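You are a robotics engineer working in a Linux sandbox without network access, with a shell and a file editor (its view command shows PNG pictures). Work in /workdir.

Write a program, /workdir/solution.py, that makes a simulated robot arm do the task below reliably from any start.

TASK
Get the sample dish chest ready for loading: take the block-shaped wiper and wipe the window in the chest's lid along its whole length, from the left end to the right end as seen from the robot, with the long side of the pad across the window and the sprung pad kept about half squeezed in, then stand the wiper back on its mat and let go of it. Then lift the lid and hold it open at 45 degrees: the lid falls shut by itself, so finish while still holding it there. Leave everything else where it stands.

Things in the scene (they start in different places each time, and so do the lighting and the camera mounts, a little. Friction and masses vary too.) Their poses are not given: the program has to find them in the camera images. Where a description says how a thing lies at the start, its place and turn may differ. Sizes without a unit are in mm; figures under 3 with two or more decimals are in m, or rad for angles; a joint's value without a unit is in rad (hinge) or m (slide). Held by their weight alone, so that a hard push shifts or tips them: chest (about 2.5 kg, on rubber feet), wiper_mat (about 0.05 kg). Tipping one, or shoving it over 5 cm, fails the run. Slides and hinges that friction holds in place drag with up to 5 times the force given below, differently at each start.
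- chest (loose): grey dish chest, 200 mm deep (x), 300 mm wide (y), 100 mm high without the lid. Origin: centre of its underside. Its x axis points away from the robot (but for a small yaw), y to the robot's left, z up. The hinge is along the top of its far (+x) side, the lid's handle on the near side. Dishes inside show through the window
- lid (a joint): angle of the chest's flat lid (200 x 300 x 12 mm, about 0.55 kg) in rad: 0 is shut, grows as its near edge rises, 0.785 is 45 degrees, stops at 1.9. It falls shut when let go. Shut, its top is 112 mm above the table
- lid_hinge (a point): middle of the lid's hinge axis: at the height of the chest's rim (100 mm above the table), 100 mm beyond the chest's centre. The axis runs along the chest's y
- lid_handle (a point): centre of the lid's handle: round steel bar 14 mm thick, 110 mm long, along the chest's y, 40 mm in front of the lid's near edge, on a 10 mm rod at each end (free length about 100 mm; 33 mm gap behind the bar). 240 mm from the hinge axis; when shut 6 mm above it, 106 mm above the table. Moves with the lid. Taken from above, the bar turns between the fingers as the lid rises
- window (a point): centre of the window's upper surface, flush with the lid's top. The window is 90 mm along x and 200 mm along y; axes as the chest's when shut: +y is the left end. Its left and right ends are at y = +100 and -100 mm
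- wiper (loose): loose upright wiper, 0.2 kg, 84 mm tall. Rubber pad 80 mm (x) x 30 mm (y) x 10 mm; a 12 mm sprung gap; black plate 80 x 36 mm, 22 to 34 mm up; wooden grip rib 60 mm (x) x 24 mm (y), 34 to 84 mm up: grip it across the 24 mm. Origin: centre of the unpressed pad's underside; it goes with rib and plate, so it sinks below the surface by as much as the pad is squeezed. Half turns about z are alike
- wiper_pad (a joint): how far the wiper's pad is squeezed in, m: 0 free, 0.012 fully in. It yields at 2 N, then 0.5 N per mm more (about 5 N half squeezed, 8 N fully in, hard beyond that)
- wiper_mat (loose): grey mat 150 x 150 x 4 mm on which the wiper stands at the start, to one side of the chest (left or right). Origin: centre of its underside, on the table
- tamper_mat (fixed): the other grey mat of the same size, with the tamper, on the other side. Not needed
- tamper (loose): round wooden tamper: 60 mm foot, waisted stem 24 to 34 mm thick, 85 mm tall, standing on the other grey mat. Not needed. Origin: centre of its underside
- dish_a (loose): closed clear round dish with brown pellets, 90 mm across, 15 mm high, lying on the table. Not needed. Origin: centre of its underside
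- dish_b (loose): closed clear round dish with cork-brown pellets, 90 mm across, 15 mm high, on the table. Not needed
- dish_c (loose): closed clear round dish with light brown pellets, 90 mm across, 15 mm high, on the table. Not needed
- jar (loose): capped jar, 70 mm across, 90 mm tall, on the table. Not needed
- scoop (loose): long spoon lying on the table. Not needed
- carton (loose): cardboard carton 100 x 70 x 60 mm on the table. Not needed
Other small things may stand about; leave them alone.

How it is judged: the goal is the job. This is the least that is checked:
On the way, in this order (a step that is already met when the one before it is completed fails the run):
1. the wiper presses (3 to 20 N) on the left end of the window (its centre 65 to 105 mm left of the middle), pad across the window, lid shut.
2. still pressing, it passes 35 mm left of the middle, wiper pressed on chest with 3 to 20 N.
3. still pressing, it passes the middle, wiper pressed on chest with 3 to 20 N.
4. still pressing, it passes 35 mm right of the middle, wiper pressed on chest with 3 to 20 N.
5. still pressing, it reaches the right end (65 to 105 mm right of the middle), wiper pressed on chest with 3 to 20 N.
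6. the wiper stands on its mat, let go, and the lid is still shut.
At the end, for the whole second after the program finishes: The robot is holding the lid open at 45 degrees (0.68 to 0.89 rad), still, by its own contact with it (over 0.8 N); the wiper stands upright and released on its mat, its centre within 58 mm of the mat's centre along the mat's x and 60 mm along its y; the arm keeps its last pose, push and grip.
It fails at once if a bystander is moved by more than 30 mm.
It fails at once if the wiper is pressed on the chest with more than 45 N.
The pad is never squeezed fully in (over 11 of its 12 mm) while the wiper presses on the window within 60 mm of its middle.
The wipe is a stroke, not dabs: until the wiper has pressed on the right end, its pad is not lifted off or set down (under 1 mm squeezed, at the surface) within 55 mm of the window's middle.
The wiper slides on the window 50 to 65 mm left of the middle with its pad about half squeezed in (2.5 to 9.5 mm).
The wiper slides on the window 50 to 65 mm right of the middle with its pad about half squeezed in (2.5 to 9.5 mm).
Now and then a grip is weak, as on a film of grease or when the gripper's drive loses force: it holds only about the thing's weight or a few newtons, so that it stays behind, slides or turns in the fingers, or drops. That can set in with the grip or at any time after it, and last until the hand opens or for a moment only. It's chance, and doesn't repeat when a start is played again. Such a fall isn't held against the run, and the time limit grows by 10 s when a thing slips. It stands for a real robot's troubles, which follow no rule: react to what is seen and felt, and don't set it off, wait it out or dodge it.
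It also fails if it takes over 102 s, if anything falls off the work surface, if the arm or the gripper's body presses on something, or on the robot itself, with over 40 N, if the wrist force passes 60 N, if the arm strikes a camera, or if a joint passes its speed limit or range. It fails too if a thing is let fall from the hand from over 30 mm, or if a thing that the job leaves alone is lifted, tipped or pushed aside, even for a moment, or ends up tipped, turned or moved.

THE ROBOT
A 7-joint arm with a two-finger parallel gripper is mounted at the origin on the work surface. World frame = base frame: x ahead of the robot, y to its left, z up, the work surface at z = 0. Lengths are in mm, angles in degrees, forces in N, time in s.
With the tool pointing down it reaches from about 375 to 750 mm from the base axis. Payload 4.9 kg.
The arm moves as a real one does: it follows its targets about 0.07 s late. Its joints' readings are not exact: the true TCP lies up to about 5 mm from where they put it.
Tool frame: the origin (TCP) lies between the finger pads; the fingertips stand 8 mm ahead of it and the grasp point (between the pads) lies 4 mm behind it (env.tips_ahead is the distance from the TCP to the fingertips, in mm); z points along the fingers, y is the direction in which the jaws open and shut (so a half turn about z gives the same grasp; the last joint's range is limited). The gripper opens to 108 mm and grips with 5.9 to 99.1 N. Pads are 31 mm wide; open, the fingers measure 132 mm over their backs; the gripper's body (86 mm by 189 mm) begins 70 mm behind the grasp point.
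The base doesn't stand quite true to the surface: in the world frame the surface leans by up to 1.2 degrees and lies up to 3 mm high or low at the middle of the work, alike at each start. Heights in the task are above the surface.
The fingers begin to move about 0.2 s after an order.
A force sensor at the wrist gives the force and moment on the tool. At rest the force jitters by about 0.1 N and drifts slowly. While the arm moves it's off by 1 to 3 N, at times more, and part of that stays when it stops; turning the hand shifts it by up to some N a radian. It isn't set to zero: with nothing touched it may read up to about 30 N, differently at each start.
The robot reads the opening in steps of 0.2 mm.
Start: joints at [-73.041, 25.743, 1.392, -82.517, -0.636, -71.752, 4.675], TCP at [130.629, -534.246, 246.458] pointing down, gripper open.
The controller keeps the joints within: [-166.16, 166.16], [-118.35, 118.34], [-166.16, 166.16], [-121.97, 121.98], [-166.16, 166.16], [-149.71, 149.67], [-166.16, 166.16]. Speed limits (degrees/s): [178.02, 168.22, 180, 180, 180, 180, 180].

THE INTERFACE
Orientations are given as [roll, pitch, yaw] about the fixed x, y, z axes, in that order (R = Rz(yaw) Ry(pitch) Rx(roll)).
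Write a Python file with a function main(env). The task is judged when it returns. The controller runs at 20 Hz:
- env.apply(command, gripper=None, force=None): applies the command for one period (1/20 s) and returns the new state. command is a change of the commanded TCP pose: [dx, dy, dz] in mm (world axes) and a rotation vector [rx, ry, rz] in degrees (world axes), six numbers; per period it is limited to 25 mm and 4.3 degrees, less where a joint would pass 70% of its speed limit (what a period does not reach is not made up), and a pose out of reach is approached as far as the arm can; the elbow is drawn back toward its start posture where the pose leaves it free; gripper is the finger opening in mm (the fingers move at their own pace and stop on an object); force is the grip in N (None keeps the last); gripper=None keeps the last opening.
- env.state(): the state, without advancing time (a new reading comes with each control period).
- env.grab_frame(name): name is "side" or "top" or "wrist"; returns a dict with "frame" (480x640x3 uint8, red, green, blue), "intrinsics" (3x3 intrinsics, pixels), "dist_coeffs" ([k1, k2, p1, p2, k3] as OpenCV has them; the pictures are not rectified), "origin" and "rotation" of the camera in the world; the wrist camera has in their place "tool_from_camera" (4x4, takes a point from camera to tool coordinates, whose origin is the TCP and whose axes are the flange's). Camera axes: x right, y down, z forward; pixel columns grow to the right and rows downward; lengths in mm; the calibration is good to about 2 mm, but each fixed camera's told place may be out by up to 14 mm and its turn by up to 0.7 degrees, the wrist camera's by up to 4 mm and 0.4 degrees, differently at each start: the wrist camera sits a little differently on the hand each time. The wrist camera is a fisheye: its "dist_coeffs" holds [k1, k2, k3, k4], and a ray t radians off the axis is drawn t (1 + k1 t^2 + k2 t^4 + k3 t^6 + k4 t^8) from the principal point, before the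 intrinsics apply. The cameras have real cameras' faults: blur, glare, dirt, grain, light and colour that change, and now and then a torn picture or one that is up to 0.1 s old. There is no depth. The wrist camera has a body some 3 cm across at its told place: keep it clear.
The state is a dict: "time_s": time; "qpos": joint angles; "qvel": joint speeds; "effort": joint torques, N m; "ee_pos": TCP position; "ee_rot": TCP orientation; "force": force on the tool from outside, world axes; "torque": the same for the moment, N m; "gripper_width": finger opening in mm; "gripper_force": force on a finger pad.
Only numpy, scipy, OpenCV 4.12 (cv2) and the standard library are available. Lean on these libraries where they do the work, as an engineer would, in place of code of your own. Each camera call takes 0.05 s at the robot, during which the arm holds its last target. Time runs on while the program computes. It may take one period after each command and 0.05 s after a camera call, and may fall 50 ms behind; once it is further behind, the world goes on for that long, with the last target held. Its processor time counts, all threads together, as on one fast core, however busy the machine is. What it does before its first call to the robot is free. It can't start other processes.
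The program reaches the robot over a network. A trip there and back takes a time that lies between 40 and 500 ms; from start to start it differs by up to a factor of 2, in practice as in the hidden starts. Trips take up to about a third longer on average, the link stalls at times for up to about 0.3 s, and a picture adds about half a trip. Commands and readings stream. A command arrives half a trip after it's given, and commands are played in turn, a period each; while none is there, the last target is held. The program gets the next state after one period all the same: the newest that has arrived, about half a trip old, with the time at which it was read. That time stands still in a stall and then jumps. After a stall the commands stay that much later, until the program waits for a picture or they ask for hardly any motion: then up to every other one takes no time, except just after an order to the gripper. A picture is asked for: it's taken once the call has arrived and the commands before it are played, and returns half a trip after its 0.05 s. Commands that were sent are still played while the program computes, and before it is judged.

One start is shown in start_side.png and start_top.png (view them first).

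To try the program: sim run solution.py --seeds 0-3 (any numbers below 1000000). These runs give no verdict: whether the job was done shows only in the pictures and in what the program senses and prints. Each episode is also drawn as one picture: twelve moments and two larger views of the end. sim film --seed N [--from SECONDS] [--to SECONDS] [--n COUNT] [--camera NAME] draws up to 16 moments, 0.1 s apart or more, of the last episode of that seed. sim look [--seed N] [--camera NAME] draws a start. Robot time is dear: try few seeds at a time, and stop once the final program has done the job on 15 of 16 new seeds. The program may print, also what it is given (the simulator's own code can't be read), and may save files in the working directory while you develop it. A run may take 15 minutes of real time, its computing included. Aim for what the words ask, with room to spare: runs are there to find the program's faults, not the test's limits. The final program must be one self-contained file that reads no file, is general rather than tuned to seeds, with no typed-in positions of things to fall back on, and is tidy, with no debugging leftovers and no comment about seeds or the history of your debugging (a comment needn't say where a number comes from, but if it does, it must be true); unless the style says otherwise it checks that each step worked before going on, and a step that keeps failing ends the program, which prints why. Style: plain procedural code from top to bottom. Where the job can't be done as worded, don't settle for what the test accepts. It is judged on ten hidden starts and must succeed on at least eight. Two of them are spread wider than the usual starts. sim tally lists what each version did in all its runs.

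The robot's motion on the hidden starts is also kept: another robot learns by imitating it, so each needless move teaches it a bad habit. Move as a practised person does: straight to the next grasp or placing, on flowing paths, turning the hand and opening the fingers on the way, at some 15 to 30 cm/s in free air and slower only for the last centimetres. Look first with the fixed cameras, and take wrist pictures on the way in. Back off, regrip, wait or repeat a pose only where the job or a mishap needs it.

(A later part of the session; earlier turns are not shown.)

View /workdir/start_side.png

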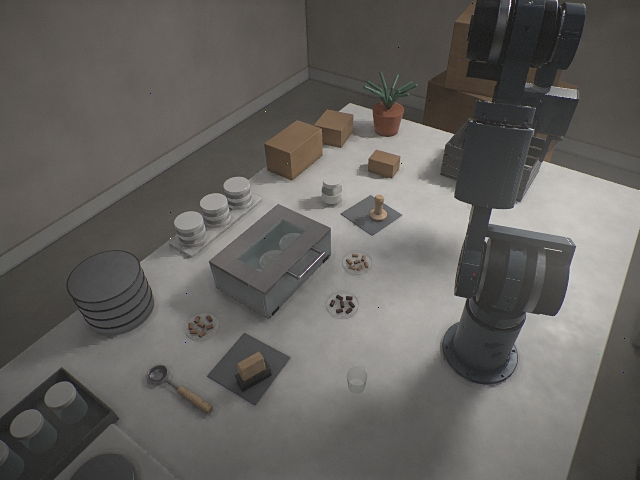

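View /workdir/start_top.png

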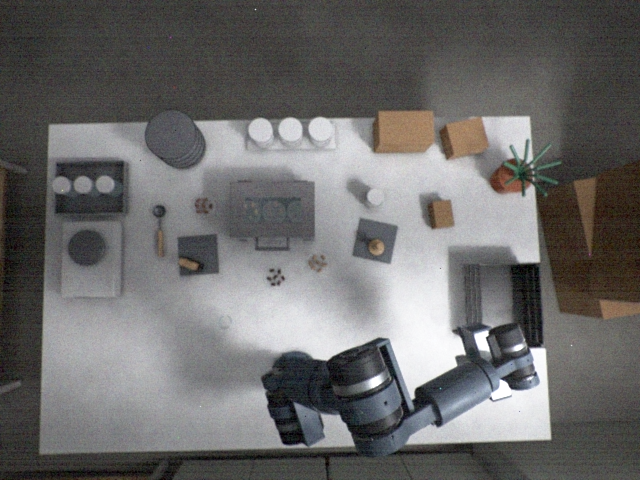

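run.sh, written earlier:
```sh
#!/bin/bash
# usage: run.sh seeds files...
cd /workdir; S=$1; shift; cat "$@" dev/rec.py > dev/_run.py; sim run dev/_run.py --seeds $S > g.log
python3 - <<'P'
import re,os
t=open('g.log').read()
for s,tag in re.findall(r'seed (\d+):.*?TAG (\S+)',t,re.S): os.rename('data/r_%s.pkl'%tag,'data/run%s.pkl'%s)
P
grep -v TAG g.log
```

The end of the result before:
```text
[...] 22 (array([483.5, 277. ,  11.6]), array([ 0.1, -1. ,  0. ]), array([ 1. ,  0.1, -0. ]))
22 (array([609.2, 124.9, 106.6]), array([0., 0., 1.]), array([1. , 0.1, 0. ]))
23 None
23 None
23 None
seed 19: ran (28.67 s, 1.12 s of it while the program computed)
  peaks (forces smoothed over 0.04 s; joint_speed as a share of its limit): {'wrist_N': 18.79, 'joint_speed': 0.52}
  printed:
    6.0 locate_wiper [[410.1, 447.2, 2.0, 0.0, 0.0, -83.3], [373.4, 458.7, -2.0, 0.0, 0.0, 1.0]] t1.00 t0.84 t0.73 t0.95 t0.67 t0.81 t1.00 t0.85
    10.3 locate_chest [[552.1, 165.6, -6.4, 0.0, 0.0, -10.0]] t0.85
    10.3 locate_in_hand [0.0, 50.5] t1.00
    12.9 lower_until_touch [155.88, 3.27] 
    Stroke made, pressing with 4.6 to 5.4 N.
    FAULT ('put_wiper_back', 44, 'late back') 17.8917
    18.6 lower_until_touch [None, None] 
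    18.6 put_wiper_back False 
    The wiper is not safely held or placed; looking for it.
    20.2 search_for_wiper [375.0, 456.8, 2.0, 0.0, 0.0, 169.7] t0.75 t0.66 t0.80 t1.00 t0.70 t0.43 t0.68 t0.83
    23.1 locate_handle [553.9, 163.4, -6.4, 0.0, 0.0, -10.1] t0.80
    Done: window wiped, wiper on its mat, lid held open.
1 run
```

```bash
cd /workdir; python3 dev/t7b.py 23,
```

```text
23 None
23 None
23 None
```

```bash
cd /workdir; sed -i 's/r==20/r==30/' dev/t7b.py; python3 dev/t7b.py 23,
```

```text
23 None
23 None
23 None
```

```bash
cd /workdir; cat > dev/t7c.py <<'E'
src=open('dev/t7.py').read().split('\n',1); exec(src[0])
fl=S.find_loose_wiper
def f(v,sc,near):
    sp=[s for s,_ in S.wooden_spots(v,sc)]; print(near,sp); return fl(v,sc,np.array([480,-330,0]))
S.find_loose_wiper=f; exec(src[1])
E
python3 dev/t7c.py 23,
```

```text
[ 515.  -264.1  242.9] [array([ 574.8, -561.5,   -7. ])]
23 (array([ 560.7, -539.9,   -7. ]), array([0., 0., 1.]), array([0.8, 0.6, 0. ]))
[ 487.5 -252.4  302.4] [array([ 589.1, -570.6,   -7. ])]
23 None
[ 460.1 -240.1  362.4] [array([ 577.8, -568.7,   -7. ])]
23 None
```

```bash
cd /workdir; sed -i 's/np.ones((41, 41))/np.ones((15, 15))/; s/cv2.DIST_L2, 5), (0, 0), 5)/cv2.DIST_L2, 5), (0, 0), 4)/' solution.py; cat > dev/t7c.py <<'E'
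src=open('dev/t7.py').read().split('\n',1); exec(src[0])
fl=S.find_loose_wiper; ms=S.match_shape; fr=S.fit_rib; o=[]
def m(*a): r=ms(*a); o.append(r[0]); return r
def g(*a): r=fr(*a); o[-1]=round(float(o[-1]*(1+r[0])/2),2); return r
S.match_shape=m; S.fit_rib=g
def f(v,sc,near):
    for s,r in list(S.wooden_spots(v,sc)):
        o.clear(); ws=S.wooden_spots; S.wooden_spots=lambda *a:[(s,r)]; T=fl(v,sc,s); S.wooden_spots=ws; print('    ',s,o,T is not None)
S.find_loose_wiper=f; exec(src[1])
E
python3 dev/t7c.py 12,13,14,15,16,18,19,20,21,22,23
```

```text
     [ 612.5 -613.1   -7. ] [0.44, 0.54, 0.44] True
     [ 792.4 -677.8   -7. ] [0.18, 0.33, 0.18] False
     [ 796.8 -633.3   -7. ] [0.17, 0.34, 0.17] False
     [ 481.2 -398.4   -3. ] [0.78, 0.39, 0.59] True
     [ 889.4 -364.2   -7. ] [0.29, 0.4, 0.37] False
12 None
     [ 518.2 -254.3   -4.9] [0.76, 0.46, 0.65] True
     [ 554.4 -595.2   -4.9] [0.59, 0.58, 0.55] False
     [ 489.6 -260.7   -4.9] [0.78, 0.43, 0.67] True
13 None
     [529.4 439.7  -3.1] [0.31, 0.35, 0.3] False
     [490.9 298.7  -3.1] [0.52, 0.74, 0.5] True
14 None
     [320.8 -88.9  -3.1] [0.4, 0.23, 0.4] False
     [537.  156.8 108.9] [0.86, 0.48, 0.7] True
14 None
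     [ 690.8 -197.7   -5.5] [0.12, 0.26, 0.22] False
     [ 631.  -142.8   -5.5] [0.1, 0.18, 0.11] False
     [ 564.3 -338.    -5.5] [0.18, 0.08, 0.06] False
     [594.5  27.6 106.5] [0.63, 0.46, 0.54] True
     [560.1  33.7 106.5] [0.63, 0.52, 0.55] True
     [ 513.2 -240.4   -5.5] [0.45, 0.4, 0.54] False
     [ 499.3 -306.3   -5.5] [0.65, 0.44, 0.61] False
     [ 469.1 -111.9   -5.5] [0.05, 0.16, 0.1] False
     [ 372.  -329.7   -5.5] [0.07, 0.14, 0.13] False
15 None
     [ 557.1 -530.7   -6.3] [0.47, 0.35, 0.45] True
     [ 392.3 -292.1   -2.3] [0.71, 0.41, 0.6] True
     [ 370.  -289.6   -2.3] [0.72, 0.43, 0.6] True
16 None
     [ 491.2 -343.1   -2.9] [0.52, 0.47, 0.55] True
     [ 500.1 -104.7  109.1] [0.49, 0.6, 0.43] True
     [512.3 490.1  -2.9] [0.44, 0.46, 0.39] True
18 None
     [595.8  34.4 109.1] [0.76, 0.53, 0.62] True
     [578.3  36.9 109.1] [0.77, 0.53, 0.64] True
18 None
     [564.5 508.1  -2. ] [0.6, 0.4, 0.62] True
     [524.3 505.8  -2. ] [0.59, 0.38, 0.61] True
     [368.6 458.8   2. ] [0.8, 0.49, 0.63] True
19 None
     [760.1 446.7  -4.5] [0.08, 0.12, 0.07] False
     [713.2 242.6  -4.5] [0.21, 0.19, 0.18] False
     [695.3  81.3  -4.5] [0.29, 0.25, 0.24] False
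     [694.7  61.6  -4.5] [0.27, 0.25, 0.24] False
     [ 732.6 -253.5   -4.5] [0.46, 0.32, 0.45] False
     [659.1 314.5  -4.5] [0.56, 0.58, 0.62] False
     [646.4 235.6  -4.5] [0.09, 0.21, 0.12] False
     [572.5 252.   -4.5] [0.08, 0.08, 0.05] False
     [569.5 432.4  -4.5] [0.2, 0.19, 0.16] False
     [541.4 287.7  -4.5] [0.0, 0.06, 0.01] False
     [492.7 167.8  -4.5] [0.57, 0.71, 0.47] True
     [436.3 450.2  -4.5] [0.04, 0.2, 0.16] False
     [437.   45.3  -4.5] [0.05, 0.09, 0.12] False
     [ 412.4 -209.    -4.5] [0.27, 0.34, 0.3] False
     [ 384.1 -414.6   -4.5] [0.2, 0.22, 0.21] False
     [386.7  34.6  -4.5] [0.03, 0.19, 0.14] False
     [374.1  91.8  -4.5] [0.0, 0.13, 0.11] False
     [359.4 -41.2  -4.5] [0.08, 0.18, 0.15] False
20 None
     [570.9 -54.2 107.5] [0.62, 0.5, 0.44] True
20 None
     [659.6 272.6  -2.8] [0.47, 0.34, 0.64] True
     [582.2 512.9  -2.8] [0.41, 0.4, 0.31] False
     [411.3 -91.1  -2.8] [0.4, 0.44, 0.39] False
21 None
     [582.  567.6  -5.4] [0.43, 0.31, 0.41] False
     [485.1 216.4  -5.4] [0.59, 0.68, 0.45] True
22 None
     [596.3 114.5 106.6] [0.75, 0.49, 0.51] True
     [623.7 116.5 106.6] [0.76, 0.51, 0.56] True
22 None
     [ 601.7 -571.7   -7. ] [0.42, 0.35, 0.42] True
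     [ 574.8 -561.5   -7. ] [0.42, 0.37, 0.37] True
23 None
     [ 581.1 -567.9   -7. ] [0.41, 0.47, 0.41] True
23 None
     [ 577.8 -568.7   -7. ] [0.41, 0.41, 0.43] False
23 None
```

```bash
cd /workdir; PYTHONPATH=dev python3 - <<'E'
from ed import *
rep('return chest, mat, wiper\n','return {"chest": chest, "mat": mat, "wiper": wiper, "top": top}\n')
rep('''and the wiper, from the fixed cameras."""''','''and the wiper from the fixed cameras, and the top view."""''')
rep('dict(zip(("chest", "mat", "wiper"), survey(arm)))','survey(arm)')
rep('''    scene.update(wiper=wiper, mat=mat, chest=pose((mat - scene["mat"])[:3, 3]) @ scene["chest"])
''','''    correction = pose((mat - scene["mat"])[:3, 3])
    scene.update(wiper=wiper, mat=mat, chest=correction @ scene["chest"])
    scene["top"]["camera"] = correction @ scene["top"]["camera"]
''')
rep('def find_loose_wiper','''def is_bystander(scene, point):
    """Whether something of wood or cardboard already stood at that point, off the wiper's mat, at the start."""
    around = point + np.array(list(itertools.product(range(-20, 21, 5), range(-20, 21, 5), [0])))
    red, green, blue = colours_at(scene["top"], around).T
    return np.mean(red - blue > 0.2 * green) > 0.2 and not inside(point, scene["mat"], MAT, [20, 20, np.inf])


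def find_loose_wiper''')
rep('[:2]) > 300:','[:2]) > 300 or is_bystander(scene, spot + 30 * ray):')
rep('best = (0.4, None)','best = (0.48, None)')
rep('np.ones((15, 15))','np.ones((25, 25))')
save()
t=open('dev/t7.py').read().replace("chest,mat,wiper=S.survey(arm)","chest,mat,wiper,top=S.survey(arm).values()").replace("scene={","top['camera']=S.pose((m-mat)[:3,3])@top['camera']; scene={'top':top,")
open('dev/t7.py','w').write(t)
E
python3 dev/t7c.py 12,13,14,15,16,18,19,20,21,22,23 | grep -v False; awk 'length>120{print FILENAME": "FNR}' solution.py
```

```text
     [ 481.2 -398.4   -3. ] [0.78, 0.39, 0.59] True
12 None
     [ 518.2 -254.3   -4.9] [0.76, 0.46, 0.65] True
     [ 489.6 -260.7   -4.9] [0.78, 0.43, 0.67] True
13 None
     [490.9 298.7  -3.1] [0.52, 0.74, 0.5] True
14 None
     [537.  156.8 108.9] [0.86, 0.48, 0.7] True
14 None
     [594.5  27.6 106.5] [0.63, 0.46, 0.54] True
     [560.1  33.7 106.5] [0.63, 0.52, 0.55] True
15 None
     [ 392.3 -292.1   -2.3] [0.71, 0.41, 0.6] True
     [ 370.  -289.6   -2.3] [0.72, 0.43, 0.6] True
16 None
     [ 500.1 -104.7  109.1] [0.49, 0.6, 0.43] True
18 None
     [597.6  34.1 109.1] [0.76, 0.52, 0.62] True
     [578.3  36.9 109.1] [0.77, 0.53, 0.64] True
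18 None
     [368.6 458.8   2. ] [0.8, 0.49, 0.63] True
19 None
     [492.7 167.8  -4.5] [0.57, 0.71, 0.47] True
20 None
     [570.9 -54.2 107.5] [0.62, 0.5, 0.44] True
20 None
     [659.6 272.6  -2.8] [0.47, 0.34, 0.64] True
21 None
     [485.1 216.4  -5.4] [0.59, 0.68, 0.45] True
22 None
     [596.3 114.5 106.6] [0.75, 0.49, 0.51] True
     [623.7 116.5 106.6] [0.76, 0.51, 0.56] True
22 None
23 None
23 None
23 None
```

```bash
cd /workdir; sim run solution.py --seeds 5000-5007 | tee f1.log | grep -v printed
```

```text
seed 5000: ran (29.92 s, 0.54 s of it while the program computed)
  peaks (forces smoothed over 0.04 s; joint_speed as a share of its limit): {'wrist_N': 10.78, 'joint_speed': 0.56}
    Stroke made, pressing with 4.7 to 5.5 N.
    Done: window wiped, wiper on its mat, lid held open.
seed 5001: ran (27.3 s, 0.48 s of it while the program computed)
  peaks (forces smoothed over 0.04 s; joint_speed as a share of its limit): {'wrist_N': 9.67, 'joint_speed': 0.25}
    Stroke made, pressing with 4.7 to 5.5 N.
    Done: window wiped, wiper on its mat, lid held open.
seed 5002: ran (31.15 s, 0.48 s of it while the program computed)
  peaks (forces smoothed over 0.04 s; joint_speed as a share of its limit): {'wrist_N': 9.6, 'joint_speed': 0.49}
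    Stroke made, pressing with 4.3 to 5.5 N.
    Done: window wiped, wiper on its mat, lid held open.
seed 5003: ran (26.98 s, 0.52 s of it while the program computed)
  peaks (forces smoothed over 0.04 s; joint_speed as a share of its limit): {'wrist_N': 11.17, 'joint_speed': 0.25}
    Stroke made, pressing with 4.7 to 5.3 N.
    Done: window wiped, wiper on its mat, lid held open.
seed 5004: ran (33.28 s, 0.99 s of it while the program computed)
  peaks (forces smoothed over 0.04 s; joint_speed as a share of its limit): {'wrist_N': 10.29, 'joint_speed': 0.56}
    The wiper is not safely held or placed; looking for it.
    Stroke made, pressing with 4.4 to 5.3 N.
    Done: window wiped, wiper on its mat, lid held open.
seed 5005: ran (6.66 s, 1.59 s of it while the program computed)
  peaks (forces smoothed over 0.04 s; joint_speed as a share of its limit): {'wrist_N': 0.04, 'joint_speed': 0.0}
    Stopped: the fixed cameras do not show the chest and the wiper on its mat.
seed 5006: ran (28.32 s, 0.48 s of it while the program computed)
  peaks (forces smoothed over 0.04 s; joint_speed as a share of its limit): {'wrist_N': 11.98, 'joint_speed': 0.54}
    Stroke made, pressing with 4.0 to 5.3 N.
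    Done: window wiped, wiper on its mat, lid held open.
seed 5007: ran (31.69 s, 0.61 s of it while the program computed)
  peaks (forces smoothed over 0.04 s; joint_speed as a share of its limit): {'wrist_N': 10.15, 'joint_speed': 0.31}
    Stroke made, pressing with 4.3 to 5.6 N.
    Done: window wiped, wiper on its mat, lid held open.
seed 5000 drawn, picture: /workdir/pics/film_74_5000.png
seed 5001 drawn, picture: /workdir/pics/film_74_5001.png
seed 5002 drawn, picture: /workdir/pics/film_74_5002.png
seed 5003 drawn, picture: /workdir/pics/film_74_5003.png
seed 5004 drawn, picture: /workdir/pics/film_74_5004.png
seed 5006 drawn, picture: /workdir/pics/film_74_5006.png
seed 5007 drawn, picture: /workdir/pics/film_74_5007.png
8 run
```

```bash
cd /workdir; dev/run.sh 5005 solution.py >/dev/null; sim film --seed 5004 --from 7 --to 14 --n 8; cat > dev/t9.py <<'E'
exec(open('dev/stress.py').read().split('def one')[0])
for n in('match_shape','find_box_tops','fit_edges'):
    def w(n=n,f=getattr(S,n)):
        def g(*a): r=f(*a); print(n,round(r[0],2),r[1][:2,3],round(S.yaw_of(r[1]))); return r
        setattr(S,n,g)
    w()
L=[l for l in pickle.load(open('data/run%s.pkl'%sys.argv[1],'rb')) if l[0]=='f']
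e=Env(); e.fixed={n:[l[2] for l in L if l[1]==n][0] for n in('top','side')}
cv2.imwrite('m.png',cv2.resize(np.hstack([f['frame'][...,::-1] for f in e.fixed.values()]),None,fx=1.5,fy=1.5))
S.survey({'env':e})
E
python3 dev/t9.py 5005 2>&1 | head -16
```

View /workdir/m.png

View /workdir/pics/part_3_5004.png

```text
picture: /workdir/pics/part_3_5004.png
find_box_tops 0.79 [604.7 -79.9] 3
fit_edges 0.89 [608.  -79.2] 2
find_box_tops 0.98 [534.  282.8] 0
fit_edges 1.0 [532.6 282.8] 0
match_shape 0.82 [554.  284.8] -30
match_shape 0.77 [563.9 319.5] -50
match_shape 0.95 [559.  296.4] -90
match_shape 0.86 [578.6 306. ] -90
find_box_tops 0.94 [ 426.7 -406.9] -15
fit_edges 1.0 [ 427.1 -407.2] -13
match_shape 0.75 [ 445.  -391.5] 60
match_shape 0.58 [ 549.3 -459. ] 0
match_shape 0.78 [ 443.4 -399.5] -90
match_shape 0.54 [ 557.9 -474.9] -90
Traceback (most recent call last):
  File "/workdir/dev/t9.py", line 10, in <module>
```

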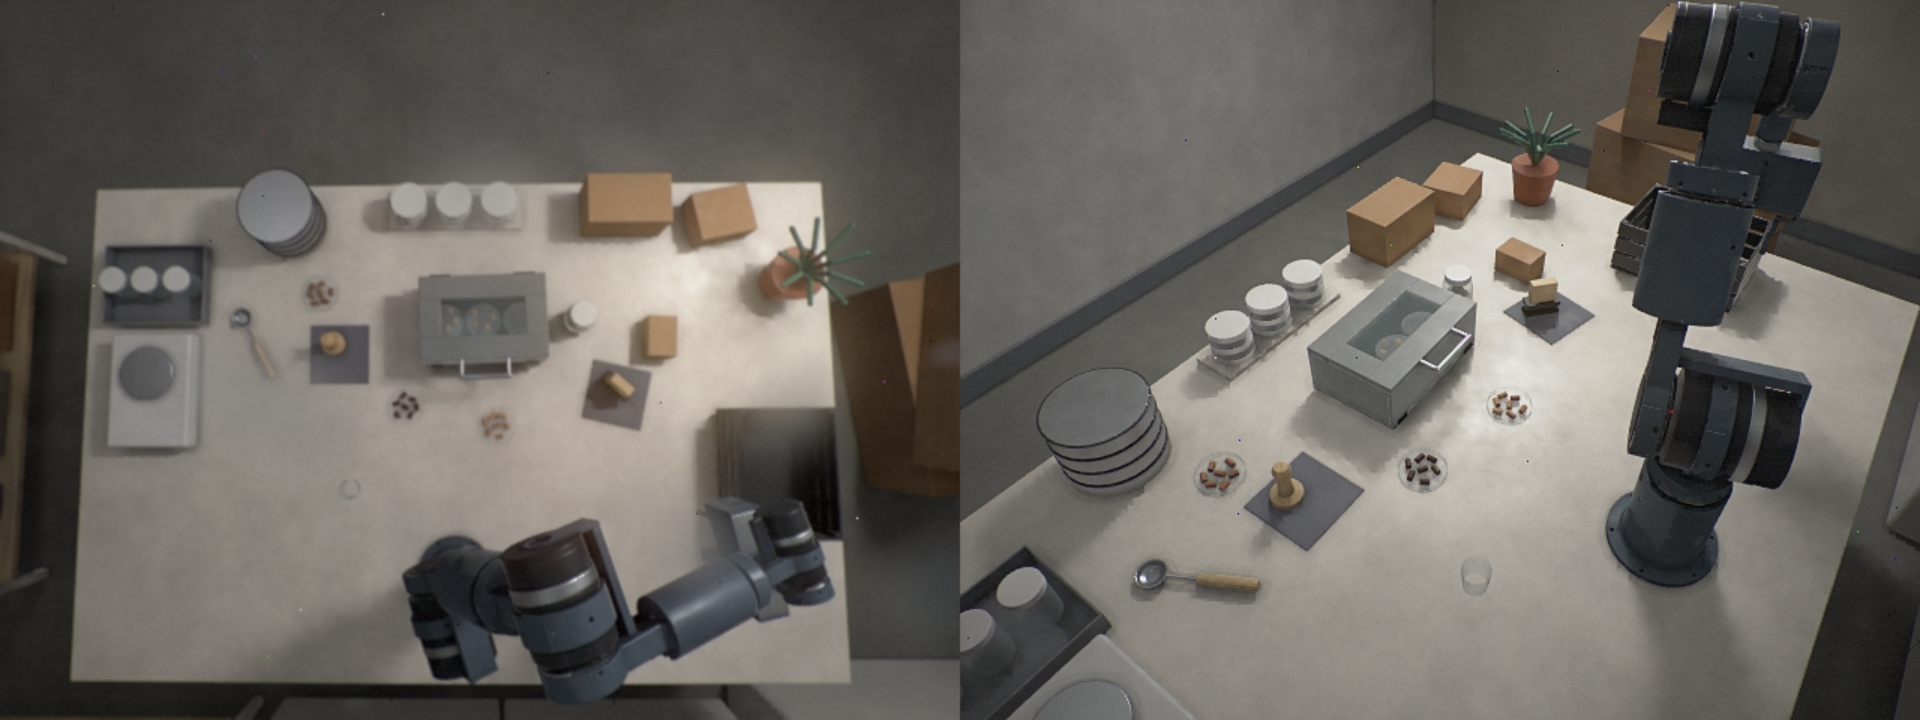

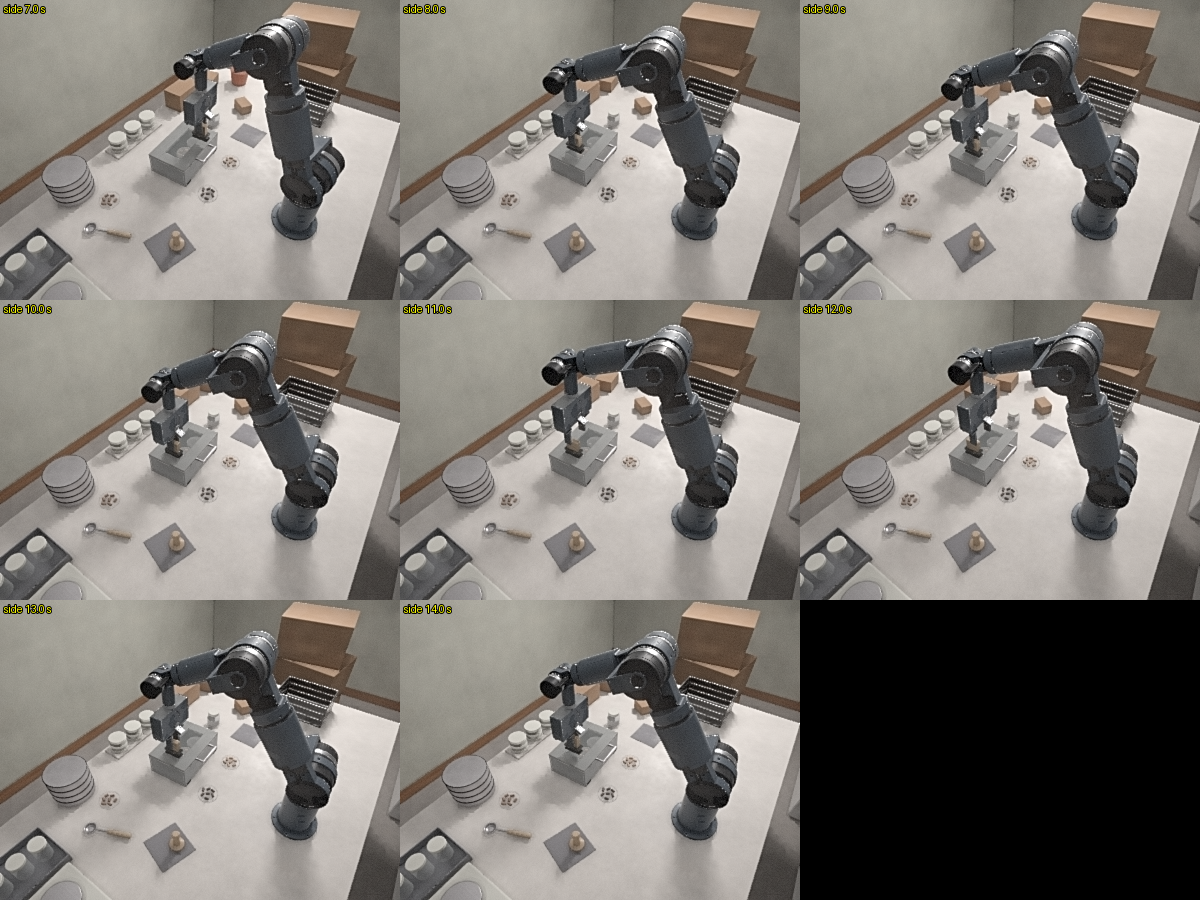

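```bash
cd /workdir; PYTHONPATH=dev python3 - <<'E'
from ed import *
rep('''    jacobian = (project(view, centre + np.eye(3)[:2]) - anchor).T
    return score, pose([*np.linalg.solve(jacobian, shift), 0]) @ guess
''','''    return best
''')
rep('''    score, guess, shift = best
''','')
rep('''    best = (-np.inf, None, None)
''','''    jacobian = scale * (project(view, centre + np.eye(3)[:2]) - anchor)
    shifts = np.dstack(np.meshgrid(*[np.arange(-slack, slack + 1)] * 2)) @ np.linalg.inv(jacobian)
    in_reach = np.uint8(np.abs(shifts).max(axis=2) <= reach)
    best = (-np.inf, None)
''')
rep('cv2.TM_CCOEFF_NORMED))','cv2.TM_CCOEFF_NORMED), in_reach)')
rep('best = (score, guess, (np.array(where) - slack) / scale)','best = (score, pose([*shifts[where[::-1]], 0]) @ guess)')
rep('''    patch /= ground + 0.03
    grey = patch.mean(axis=2)
    wood = (patch[..., 0] - patch[..., 2]) / (grey + 0.4) / 0.35
''','''    # Wood has to look redder than both the table and the ground it stands on.
    redness = np.minimum((patch / (ground + 0.03)) @ [1, 0, -1], patch @ [1, 0, -1] / (ground.mean() + 0.03))
    grey = patch.mean(axis=2) / (ground.mean() + 0.03)
    wood = redness / (grey + 0.4) / 0.35
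''')
rep('''            candidates.append((lead if score > 0.7 and wipers[0][0] > 0.6 else -1, mat, wipers[0][1]))
        lead, mat, wiper = max(candidates, key=lambda candidate: candidate[0])
        if share > 0.6 and lead > 0.04:
''','''            seen = score > 0.65 and wipers[0][0] > 0.5
            candidates.append((lead if seen else -0.08, seen, mat, wipers[0][1]))
        (other_lead, *_), (lead, seen, mat, wiper) = sorted(candidates, key=lambda candidate: candidate[0])
        if share > 0.55 and seen and lead > other_lead + 0.1:
''')
save()
t=open('dev/t8.py').read().replace("for T in S.survey({'env':e})]","for T in list(S.survey({'env':e}).values())[:3]]").replace("<.25","<.36 or min(sc[0],sc[4])<.75")
open('dev/t8.py','w').write(t)
t=open('dev/stress.py').read().replace("chest,mat,wiper=S.survey(arm)","chest,mat,wiper,_=S.survey(arm).values()")
open('dev/stress.py','w').write(t)
E
python3 dev/t9.py 5005 | tail -4; python3 dev/t8.py; python3 dev/stress.py | grep -E "wiper (0|1)"; python3 dev/t7.py 12,13,14,15,16,18,19,20,21,22 | cut -c1-70; dev/run.sh 5004,5005,5007 solution.py dev/trace.py | grep -v drawn; python3 dev/stat.py
```

```text
match_shape 0.75 [ 445.  -391.5] 60
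match_shape 0.53 [ 454.5 -365.4] 80
match_shape 0.78 [ 443.4 -399.5] -90
match_shape 0.32 [ 511.8 -451. ] -90
data/run100.pkl 1 0.0 [0.08, 0.42] [0.87, 0.97, 0.93] [0.99, 1.0, 1.0] [0.91, 0.9, 0.76, 0.63, 0.84, 0.72, 0.92, 0.56]
data/run100.pkl 1.35 0.0 [0.1, 0.42] [0.85, 0.97, 0.92] [0.99, 1.0, 1.0] [0.91, 0.9, 0.76, 0.63, 0.85, 0.77, 0.91, 0.61]
data/run100.pkl 0.45 2.0 [0.05, 0.34] [0.86, 0.97, 0.93] [0.94, 1.0, 0.98] [0.88, 0.91, 0.8, 0.65, 0.83, 0.74, 0.93, 0.58]
data/run19.pkl 1.35 0.0 [0.11, 0.45] [0.85, 0.96, 0.93] [0.95, 1.0, 1.0] [0.97, 0.94, 0.78, 0.68, 0.85, 0.8, 0.92, 0.62]
data/run11.pkl 1 0.0 [0.15, 0.41] [0.82, 0.96, 0.73] [0.93, 1.0, 1.0] [0.94, 0.91, 0.78, 0.66, 0.78, 0.71, 0.73, 0.62]
data/run11.pkl 1.35 FAIL [0.09, 0.3] [0.55, 0.78, 0.53] [0.43, 0.92, 0.78] [0.71, 0.91, 0.65, 0.67, 0.15, 0.31, 0.11, 0.25]
data/run11.pkl 0.45 2.0 [0.19, 0.39] [0.82, 0.97, 0.75] [0.94, 1.0, 0.92] [0.93, 0.9, 0.78, 0.67, 0.78, 0.72, 0.72, 0.58]
data/run5005.pkl 1 0.0 [-0.21, 0.18] [0.79, 0.98, 0.94] [0.89, 1.0, 1.0] [0.84, 0.82, 0.97, 0.91, 0.75, 0.53, 0.78, 0.32]
data/run5005.pkl 1.35 5.0 [-0.21, 0.23] [0.78, 0.97, 0.93] [0.92, 1.0, 1.0] [0.84, 0.83, 0.97, 0.91, 0.75, 0.54, 0.76, 0.3]
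data/run5005.pkl 0.45 8.0 [-0.21, 0.18] [0.79, 0.97, 0.95] [0.83, 1.0, 1.0] [0.83, 0.81, 0.96, 0.9, 0.74, 0.55, 0.78, 0.33]
data/run5.pkl 1 0.0 [0.13, 0.48] [0.77, 0.96, 0.97] [0.96, 1.0, 1.0] [0.98, 0.87, 0.8, 0.57, 0.81, 0.69, 0.93, 0.45]
data/run5.pkl 1.35 1.0 [0.21, 0.48] [0.76, 0.95, 0.88] [0.96, 1.0, 1.0] [0.97, 0.82, 0.8, 0.52, 0.77, 0.76, 0.88, 0.45]
data/run5.pkl 0.45 0.0 [0.13, 0.46] [0.78, 0.96, 0.97] [0.93, 1.0, 1.0] [0.97, 0.88, 0.79, 0.61, 0.82, 0.68, 0.92, 0.45]
data/run106.pkl 1.35 0.0 [0.16, 0.46] [0.86, 0.98, 0.94] [0.91, 1.0, 1.0] [0.96, 0.94, 0.79, 0.65, 0.86, 0.73, 0.92, 0.52]
data/run9.pkl 1.35 3.0 [-0.16, 0.46] [0.73, 0.97, 0.6] [0.67, 1.0, 0.47] [0.96, 0.74, 0.8, 0.44, 0.29, 0.26, 0.3, 0.42]
wiper 0.35 0 FAIL [0.98, 0.44]
wiper 1.4 0 FAIL [0.18, 0.52]
wiper 1.4 105 FAIL [0.05, 0.48]
12 (array([ 476.6, -411.3,   -3. ]), array([0., 0., 1.]), array([0.6, 
13 (array([ 509.5, -253.5,   -4.9]), array([0., 0., 1.]), array([1. , 
14 (array([503.9, 239.7,  13.9]), array([-0.2,  1. ,  0. ]), array([-1
14 (array([550.9, 153.1, 108.9]), array([0., 0., 1.]), array([1. , 0.1
15 (array([582.3,  40.9, 106.4]), array([0., 0., 1.]), array([-1. ,  0
16 (array([ 383.6, -291.3,   -2.3]), array([0., 0., 1.]), array([-1. ,
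18 (array([516.8, -29.3, 126.1]), array([-0.2, -1. ,  0. ]), array([ 1
18 (array([594.1,  45.6, 109.1]), array([0., 0., 1.]), array([-1. ,  0
19 (array([375. , 456.8,   2. ]), array([0., 0., 1.]), array([-1. ,  0
20 (array([503.1, 108.1,  12.5]), array([-0.2,  1. ,  0. ]), array([-1
20 (array([565. , -46.1, 107.5]), array([0., 0., 1.]), array([1., 0., 
21 (array([602.3, 277.2,  37.2]), array([ 1. , -0.2,  0. ]), array([ 0
22 (array([483.6, 277. ,  11.6]), array([ 0.1, -1. ,  0. ]), array([ 1
22 (array([609.3, 124.9, 106.6]), array([0., 0., 1.]), array([1. , 0.1
seed 5004: ran (26.37 s, 0.59 s of it while the program computed)
  peaks (forces smoothed over 0.04 s; joint_speed as a share of its limit): {'wrist_N': 10.33, 'joint_speed': 0.55}
  printed:
    3.4 locate_wiper [[408.2, -328.4, -3.0, 0.0, 0.0, 4.7], [402.4, -370.0, -7.0, 0.0, 0.0, -2.3]] t1.00 t0.85 t0.81 t0.62 t0.45 t0.83 t1.00 t1.00
    8.0 locate_chest [[583.4, -30.3, -7.0, 0.0, 0.0, 3.2]] t0.81
    8.0 locate_in_hand [-1.1, 47.0] t0.97
    9.9 lower_until_touch [153.87, 0.51] 
    Stroke made, pressing with 4.2 to 5.6 N.
    17.3 lower_until_touch [43.64, 0.29] 
    20.8 locate_handle [582.6, -26.9, -7.0, 0.0, 0.0, 3.2] t0.95 t0.73
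    Done: window wiped, wiper on its mat, lid held open.
seed 5005: ran (28.63 s, 0.63 s of it while the program computed)
  peaks (forces smoothed over 0.04 s; joint_speed as a share of its limit): {'wrist_N': 11.17, 'joint_speed': 0.53}
  printed:
    4.2 locate_wiper [[453.6, -398.9, -3.0, 0.0, 0.0, 49.2], [431.6, -403.0, -7.0, 0.0, 0.0, -13.2]] t1.00 t0.75 t0.53 t0.78 t0.32 t0.74 t0.99 t0.92
    9.6 locate_chest [[617.0, -73.1, -7.0, 0.0, 0.0, 1.9]] t0.74
    9.6 locate_in_hand [-2.4, 48.0] t0.93
    11.6 lower_until_touch [154.97, 3.8] 
    Stroke made, pressing with 4.2 to 5.5 N.
    19.0 lower_until_touch [44.42, 3.77] 
    22.9 locate_handle [613.0, -72.5, -7.0, 0.0, 0.0, 1.8] t0.98 t0.76
    Done: window wiped, wiper on its mat, lid held open.
seed 5007: ran (31.32 s, 0.57 s of it while the program computed)
  peaks (forces smoothed over 0.04 s; joint_speed as a share of its limit): {'wrist_N': 10.07, 'joint_speed': 0.3}
  printed:
    5.7 locate_wiper [[370.5, 363.6, -3.0, 0.0, 0.0, -26.2], [376.8, 366.4, -7.0, 0.0, 0.0, 13.1]] t1.00 t0.81 t0.71 t0.89 t0.65 t0.89 t1.00 t0.97
    10.8 locate_chest [[601.6, -32.3, -7.0, 0.0, 0.0, 0.7]] t0.52 t0.67
    10.8 locate_in_hand [-2.4, 41.9] t0.99
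    13.3 lower_until_touch [150.06, -5.36] 
    Stroke made, pressing with 4.4 to 5.6 N.
    21.6 lower_until_touch [44.35, -5.33] 
    25.7 locate_handle [600.2, -30.0, -7.0, 0.0, 0.0, 0.7] t0.94 t0.42
    Done: window wiped, wiper on its mat, lid held open.
3 run
5004 T 24.9 y 86..-87 press 4.8..5.9 N depth 6.4..6.6 lid 45.5 w 12.9 Fend [-6. -3.  2.] pics 7 orders 7 q4 109 q7 86 drift [-1. -1. -0.]
5005 T 27.0 y 86..-87 press 4.3..5.6 N depth 6.3..6.4 lid 44.9 w 12.9 Fend [-2. -1. -2.] pics 7 orders 7 q4 104 q7 93 drift [-0. -0.  1.]
5007 T 29.8 y 86..-87 press 4.4..5.6 N depth 5.8..6.6 lid 45.6 w 12.9 Fend [-5.  0.  1.] pics 8 orders 7 q4 120 q7 88 drift [-1. -0.  0.]
```

```bash
cd /workdir; PYTHONPATH=dev python3 - <<'E'
from ed import *
rep('lead = sum(w[0] - t[0] for w, t in zip(wipers, tampers))','lead = (wipers[0][0] - tampers[0][0]) + (wipers[1][0] - tampers[1][0]) / 2')
rep('lead if seen else -0.08','lead if seen else 0.0')
save()
E
cat > dev/look.py <<'E'

def main(env):
    for n in ('top','side','wrist'): env.grab_frame(n)
E
dev/run.sh 300-339 solution.py dev/look.py > /dev/null; cat > dev/t10.py <<'E'
exec(open('dev/stress.py').read().split('def one')[0])
ms=S.match_shape; sc=[]
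def m(*a): r=ms(*a); sc.append(r[0]); return r
S.match_shape=m; ims=[]
for s in range(300,340):
    L=[l for l in pickle.load(open('data/run%d.pkl'%s,'rb'))]; e=Env(); e.fixed={l[1]:l[2] for l in L}; e.l=L[2]; sc.clear(); sh.clear()
    M=S.find_camera_mount({'env':e}); im=e.fixed['top']['frame'][...,::-1].copy()
    try:
        r=S.survey({'env':e})
        for k,b,c in(('chest',S.LID,(0,0,255)),('mat',S.MAT,(0,255,0)),('wiper',S.RIB,(255,0,0))): cv2.polylines(im,[cv2.convexHull(np.int32(S.project(r['top'],S.transform(r[k],S.corners(b)))+.5))],True,c,1)
    except RuntimeError: r=None
    lead=sorted(round(sc[i]-sc[i+2]+(sc[i+1]-sc[i+3])/2,2) for i in(0,4))
    print(s,sh,lead,(M-e.l[2]['tool_from_camera'])[:3,3].round(),r and (r['chest'][:2,3].round().tolist(),round(S.yaw_of(r['chest'])),r['wiper'][:2,3].round().tolist()))
    ims.append(im[135:335,105:485])
cv2.imwrite('m.png',np.vstack([np.hstack(ims[i:i+5]) for i in range(0,40,5)]))
E
python3 dev/t10.py
```

View /workdir/m.png

```text
300 [1.0, 0.88, 1.0, 1.0] [-0.17, 0.29] [ 1. -3.  0.] ([597.0, -72.0], -6, [438.0, -440.0])
301 [1.0, 0.89, 1.0, 1.0] [-0.18, 0.3] [ 1. -1. -1.] ([579.0, 43.0], 10, [404.0, -265.0])
302 [1.0, 0.85, 1.0, 1.0] [-0.11, 0.28] [ 3. -2. -0.] ([619.0, -13.0], 1, [399.0, 282.0])
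303 [1.0, 0.99, 1.0, 1.0] [-0.16, 0.32] [-2. -3.  0.] ([576.0, -84.0], -6, [380.0, -388.0])
304 [0.99, 0.94, 1.0, 1.0] [-0.04, 0.26] [-3.  1. -1.] ([617.0, 123.0], 3, [433.0, 395.0])
305 [1.0, 0.97, 1.0, 1.0] [-0.19, 0.15] [-1. -3. -1.] ([612.0, 17.0], 1, [384.0, -365.0])
306 [1.0, 0.94, 1.0, 1.0] [-0.14, 0.21] [ 1. -3. -1.] ([616.0, 73.0], 9, [441.0, -257.0])
307 [0.86, 0.94, 1.0, 1.0] [-0.2, 0.29] [ 1. -6. -1.] ([586.0, 80.0], 9, [397.0, -305.0])
308 [1.0, 0.89, 1.0, 1.0] [-0.07, 0.36] [-4.  1.  0.] ([619.0, 70.0], 0, [392.0, 382.0])
309 [1.0, 0.89, 1.0, 1.0] [-0.14, 0.26] [-3. -0. -0.] ([637.0, -87.0], 3, [442.0, 304.0])
310 [1.0, 0.88, 1.0, 1.0] [-0.03, 0.3] [-2. -0. -0.] ([570.0, 172.0], 4, [373.0, 436.0])
311 [1.0, 0.94, 1.0, 1.0] [-0.13, 0.35] [-1. -1. -2.] ([619.0, 103.0], 4, [484.0, 454.0])
312 [1.0, 0.97, 1.0, 1.0] [-0.2, 0.23] [-1. -4.  1.] ([574.0, 62.0], -11, [428.0, -248.0])
313 [1.0, 0.9, 1.0, 1.0] [-0.21, 0.29] [-4. -1.  2.] ([600.0, 10.0], -3, [405.0, -315.0])
314 [1.0, 0.92, 1.0, 1.0] [-0.11, 0.35] [-1.  0.  3.] ([574.0, -89.0], 2, [359.0, 227.0])
315 [1.0, 0.97, 1.0, 1.0] [-0.12, 0.29] [ 1. -2.  0.] ([615.0, 50.0], 5, [437.0, 366.0])
316 [1.0, 0.99, 1.0, 1.0] [-0.07, 0.23] [-4. -2.  2.] ([535.0, -127.0], 0, [321.0, 281.0])
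317 [1.0, 0.98, 1.0, 1.0] [-0.15, 0.07] [ 2. -2.  0.] ([562.0, -63.0], 7, [356.0, -350.0])
318 [1.0, 1.0, 1.0, 1.0] [-0.13, 0.25] [-0. -2.  0.] ([589.0, 77.0], -9, [393.0, 372.0])
319 [1.0, 0.95, 1.0, 1.0] [-0.17, 0.34] [ 1. -1. -2.] ([569.0, 163.0], -5, [422.0, -252.0])
320 [1.0, 0.98, 1.0, 1.0] [-0.16, 0.33] [-3.  1.  0.] ([615.0, 43.0], 4, [412.0, 354.0])
321 [0.99, 0.9, 1.0, 1.0] [-0.13, 0.34] [-2.  3.  1.] ([606.0, -51.0], 5, [419.0, -437.0])
322 [1.0, 0.88, 1.0, 1.0] [-0.14, 0.25] [ 2. -1. -1.] ([616.0, -16.0], -6, [469.0, 302.0])
323 [0.97, 0.94, 1.0, 1.0] [-0.21, 0.25] [-2. -3. -1.] ([582.0, 82.0], 6, [383.0, -282.0])
324 [1.0, 0.95, 1.0, 1.0] [-0.12, 0.32] [-2. -1.  1.] ([568.0, 128.0], -4, [390.0, 453.0])
325 [1.0, 0.92, 1.0, 1.0] [-0.19, 0.38] [-2. -4. -0.] ([570.0, -29.0], 3, [413.0, -357.0])
326 [1.0, 0.89, 1.0, 1.0] [-0.19, 0.33] [ 1. -4. -0.] ([577.0, 129.0], 9, [419.0, -201.0])
327 [1.0, 0.93, 1.0, 1.0] [-0.04, 0.38] [ 0. -3. -0.] ([620.0, 21.0], -9, [450.0, 402.0])
328 [1.0, 0.88, 1.0, 1.0] [-0.14, 0.3] [-2. -4.  0.] ([579.0, -7.0], 4, [414.0, 362.0])
329 [1.0, 0.99, 1.0, 1.0] [-0.07, 0.3] [-0. -3.  0.] ([550.0, -149.0], 11, [360.0, 222.0])
330 [0.99, 0.94, 1.0, 1.0] [-0.16, 0.35] [-4. -1. -1.] ([663.0, -5.0], -5, [426.0, -398.0])
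331 [1.0, 0.99, 1.0, 1.0] [-0.15, 0.18] [-1.  1. -0.] ([559.0, 44.0], -5, [381.0, -280.0])
332 [1.0, 0.97, 1.0, 1.0] [-0.05, 0.26] [-3. -1.  2.] ([611.0, -10.0], 4, [467.0, 297.0])
333 [1.0, 0.91, 1.0, 1.0] [-0.23, 0.3] [-1.  1.  2.] ([589.0, -38.0], 7, [403.0, -442.0])
334 [1.0, 0.89, 1.0, 1.0] [-0.16, 0.35] [-3. -2.  1.] ([602.0, -47.0], -3, [433.0, 330.0])
335 [1.0, 0.9, 1.0, 1.0] [-0.11, 0.31] [-1. -4.  1.] ([606.0, -51.0], -3, [465.0, 288.0])
336 [1.0, 0.85, 1.0, 1.0] [-0.16, 0.36] [ 2. -2.  1.] ([611.0, -123.0], -10, [425.0, -437.0])
337 [1.0, 0.91, 1.0, 1.0] [-0.16, 0.26] [ 2. -1. -1.] ([601.0, 49.0], 10, [429.0, -260.0])
338 [1.0, 0.85, 1.0, 1.0] [-0.04, 0.24] [ 0. -1. -1.] ([626.0, 49.0], 1, [486.0, 292.0])
339 [1.0, 0.99, 1.0, 1.0] [-0.19, 0.29] [-2. -1.  1.] ([553.0, 59.0], 8, [369.0, 343.0])
```

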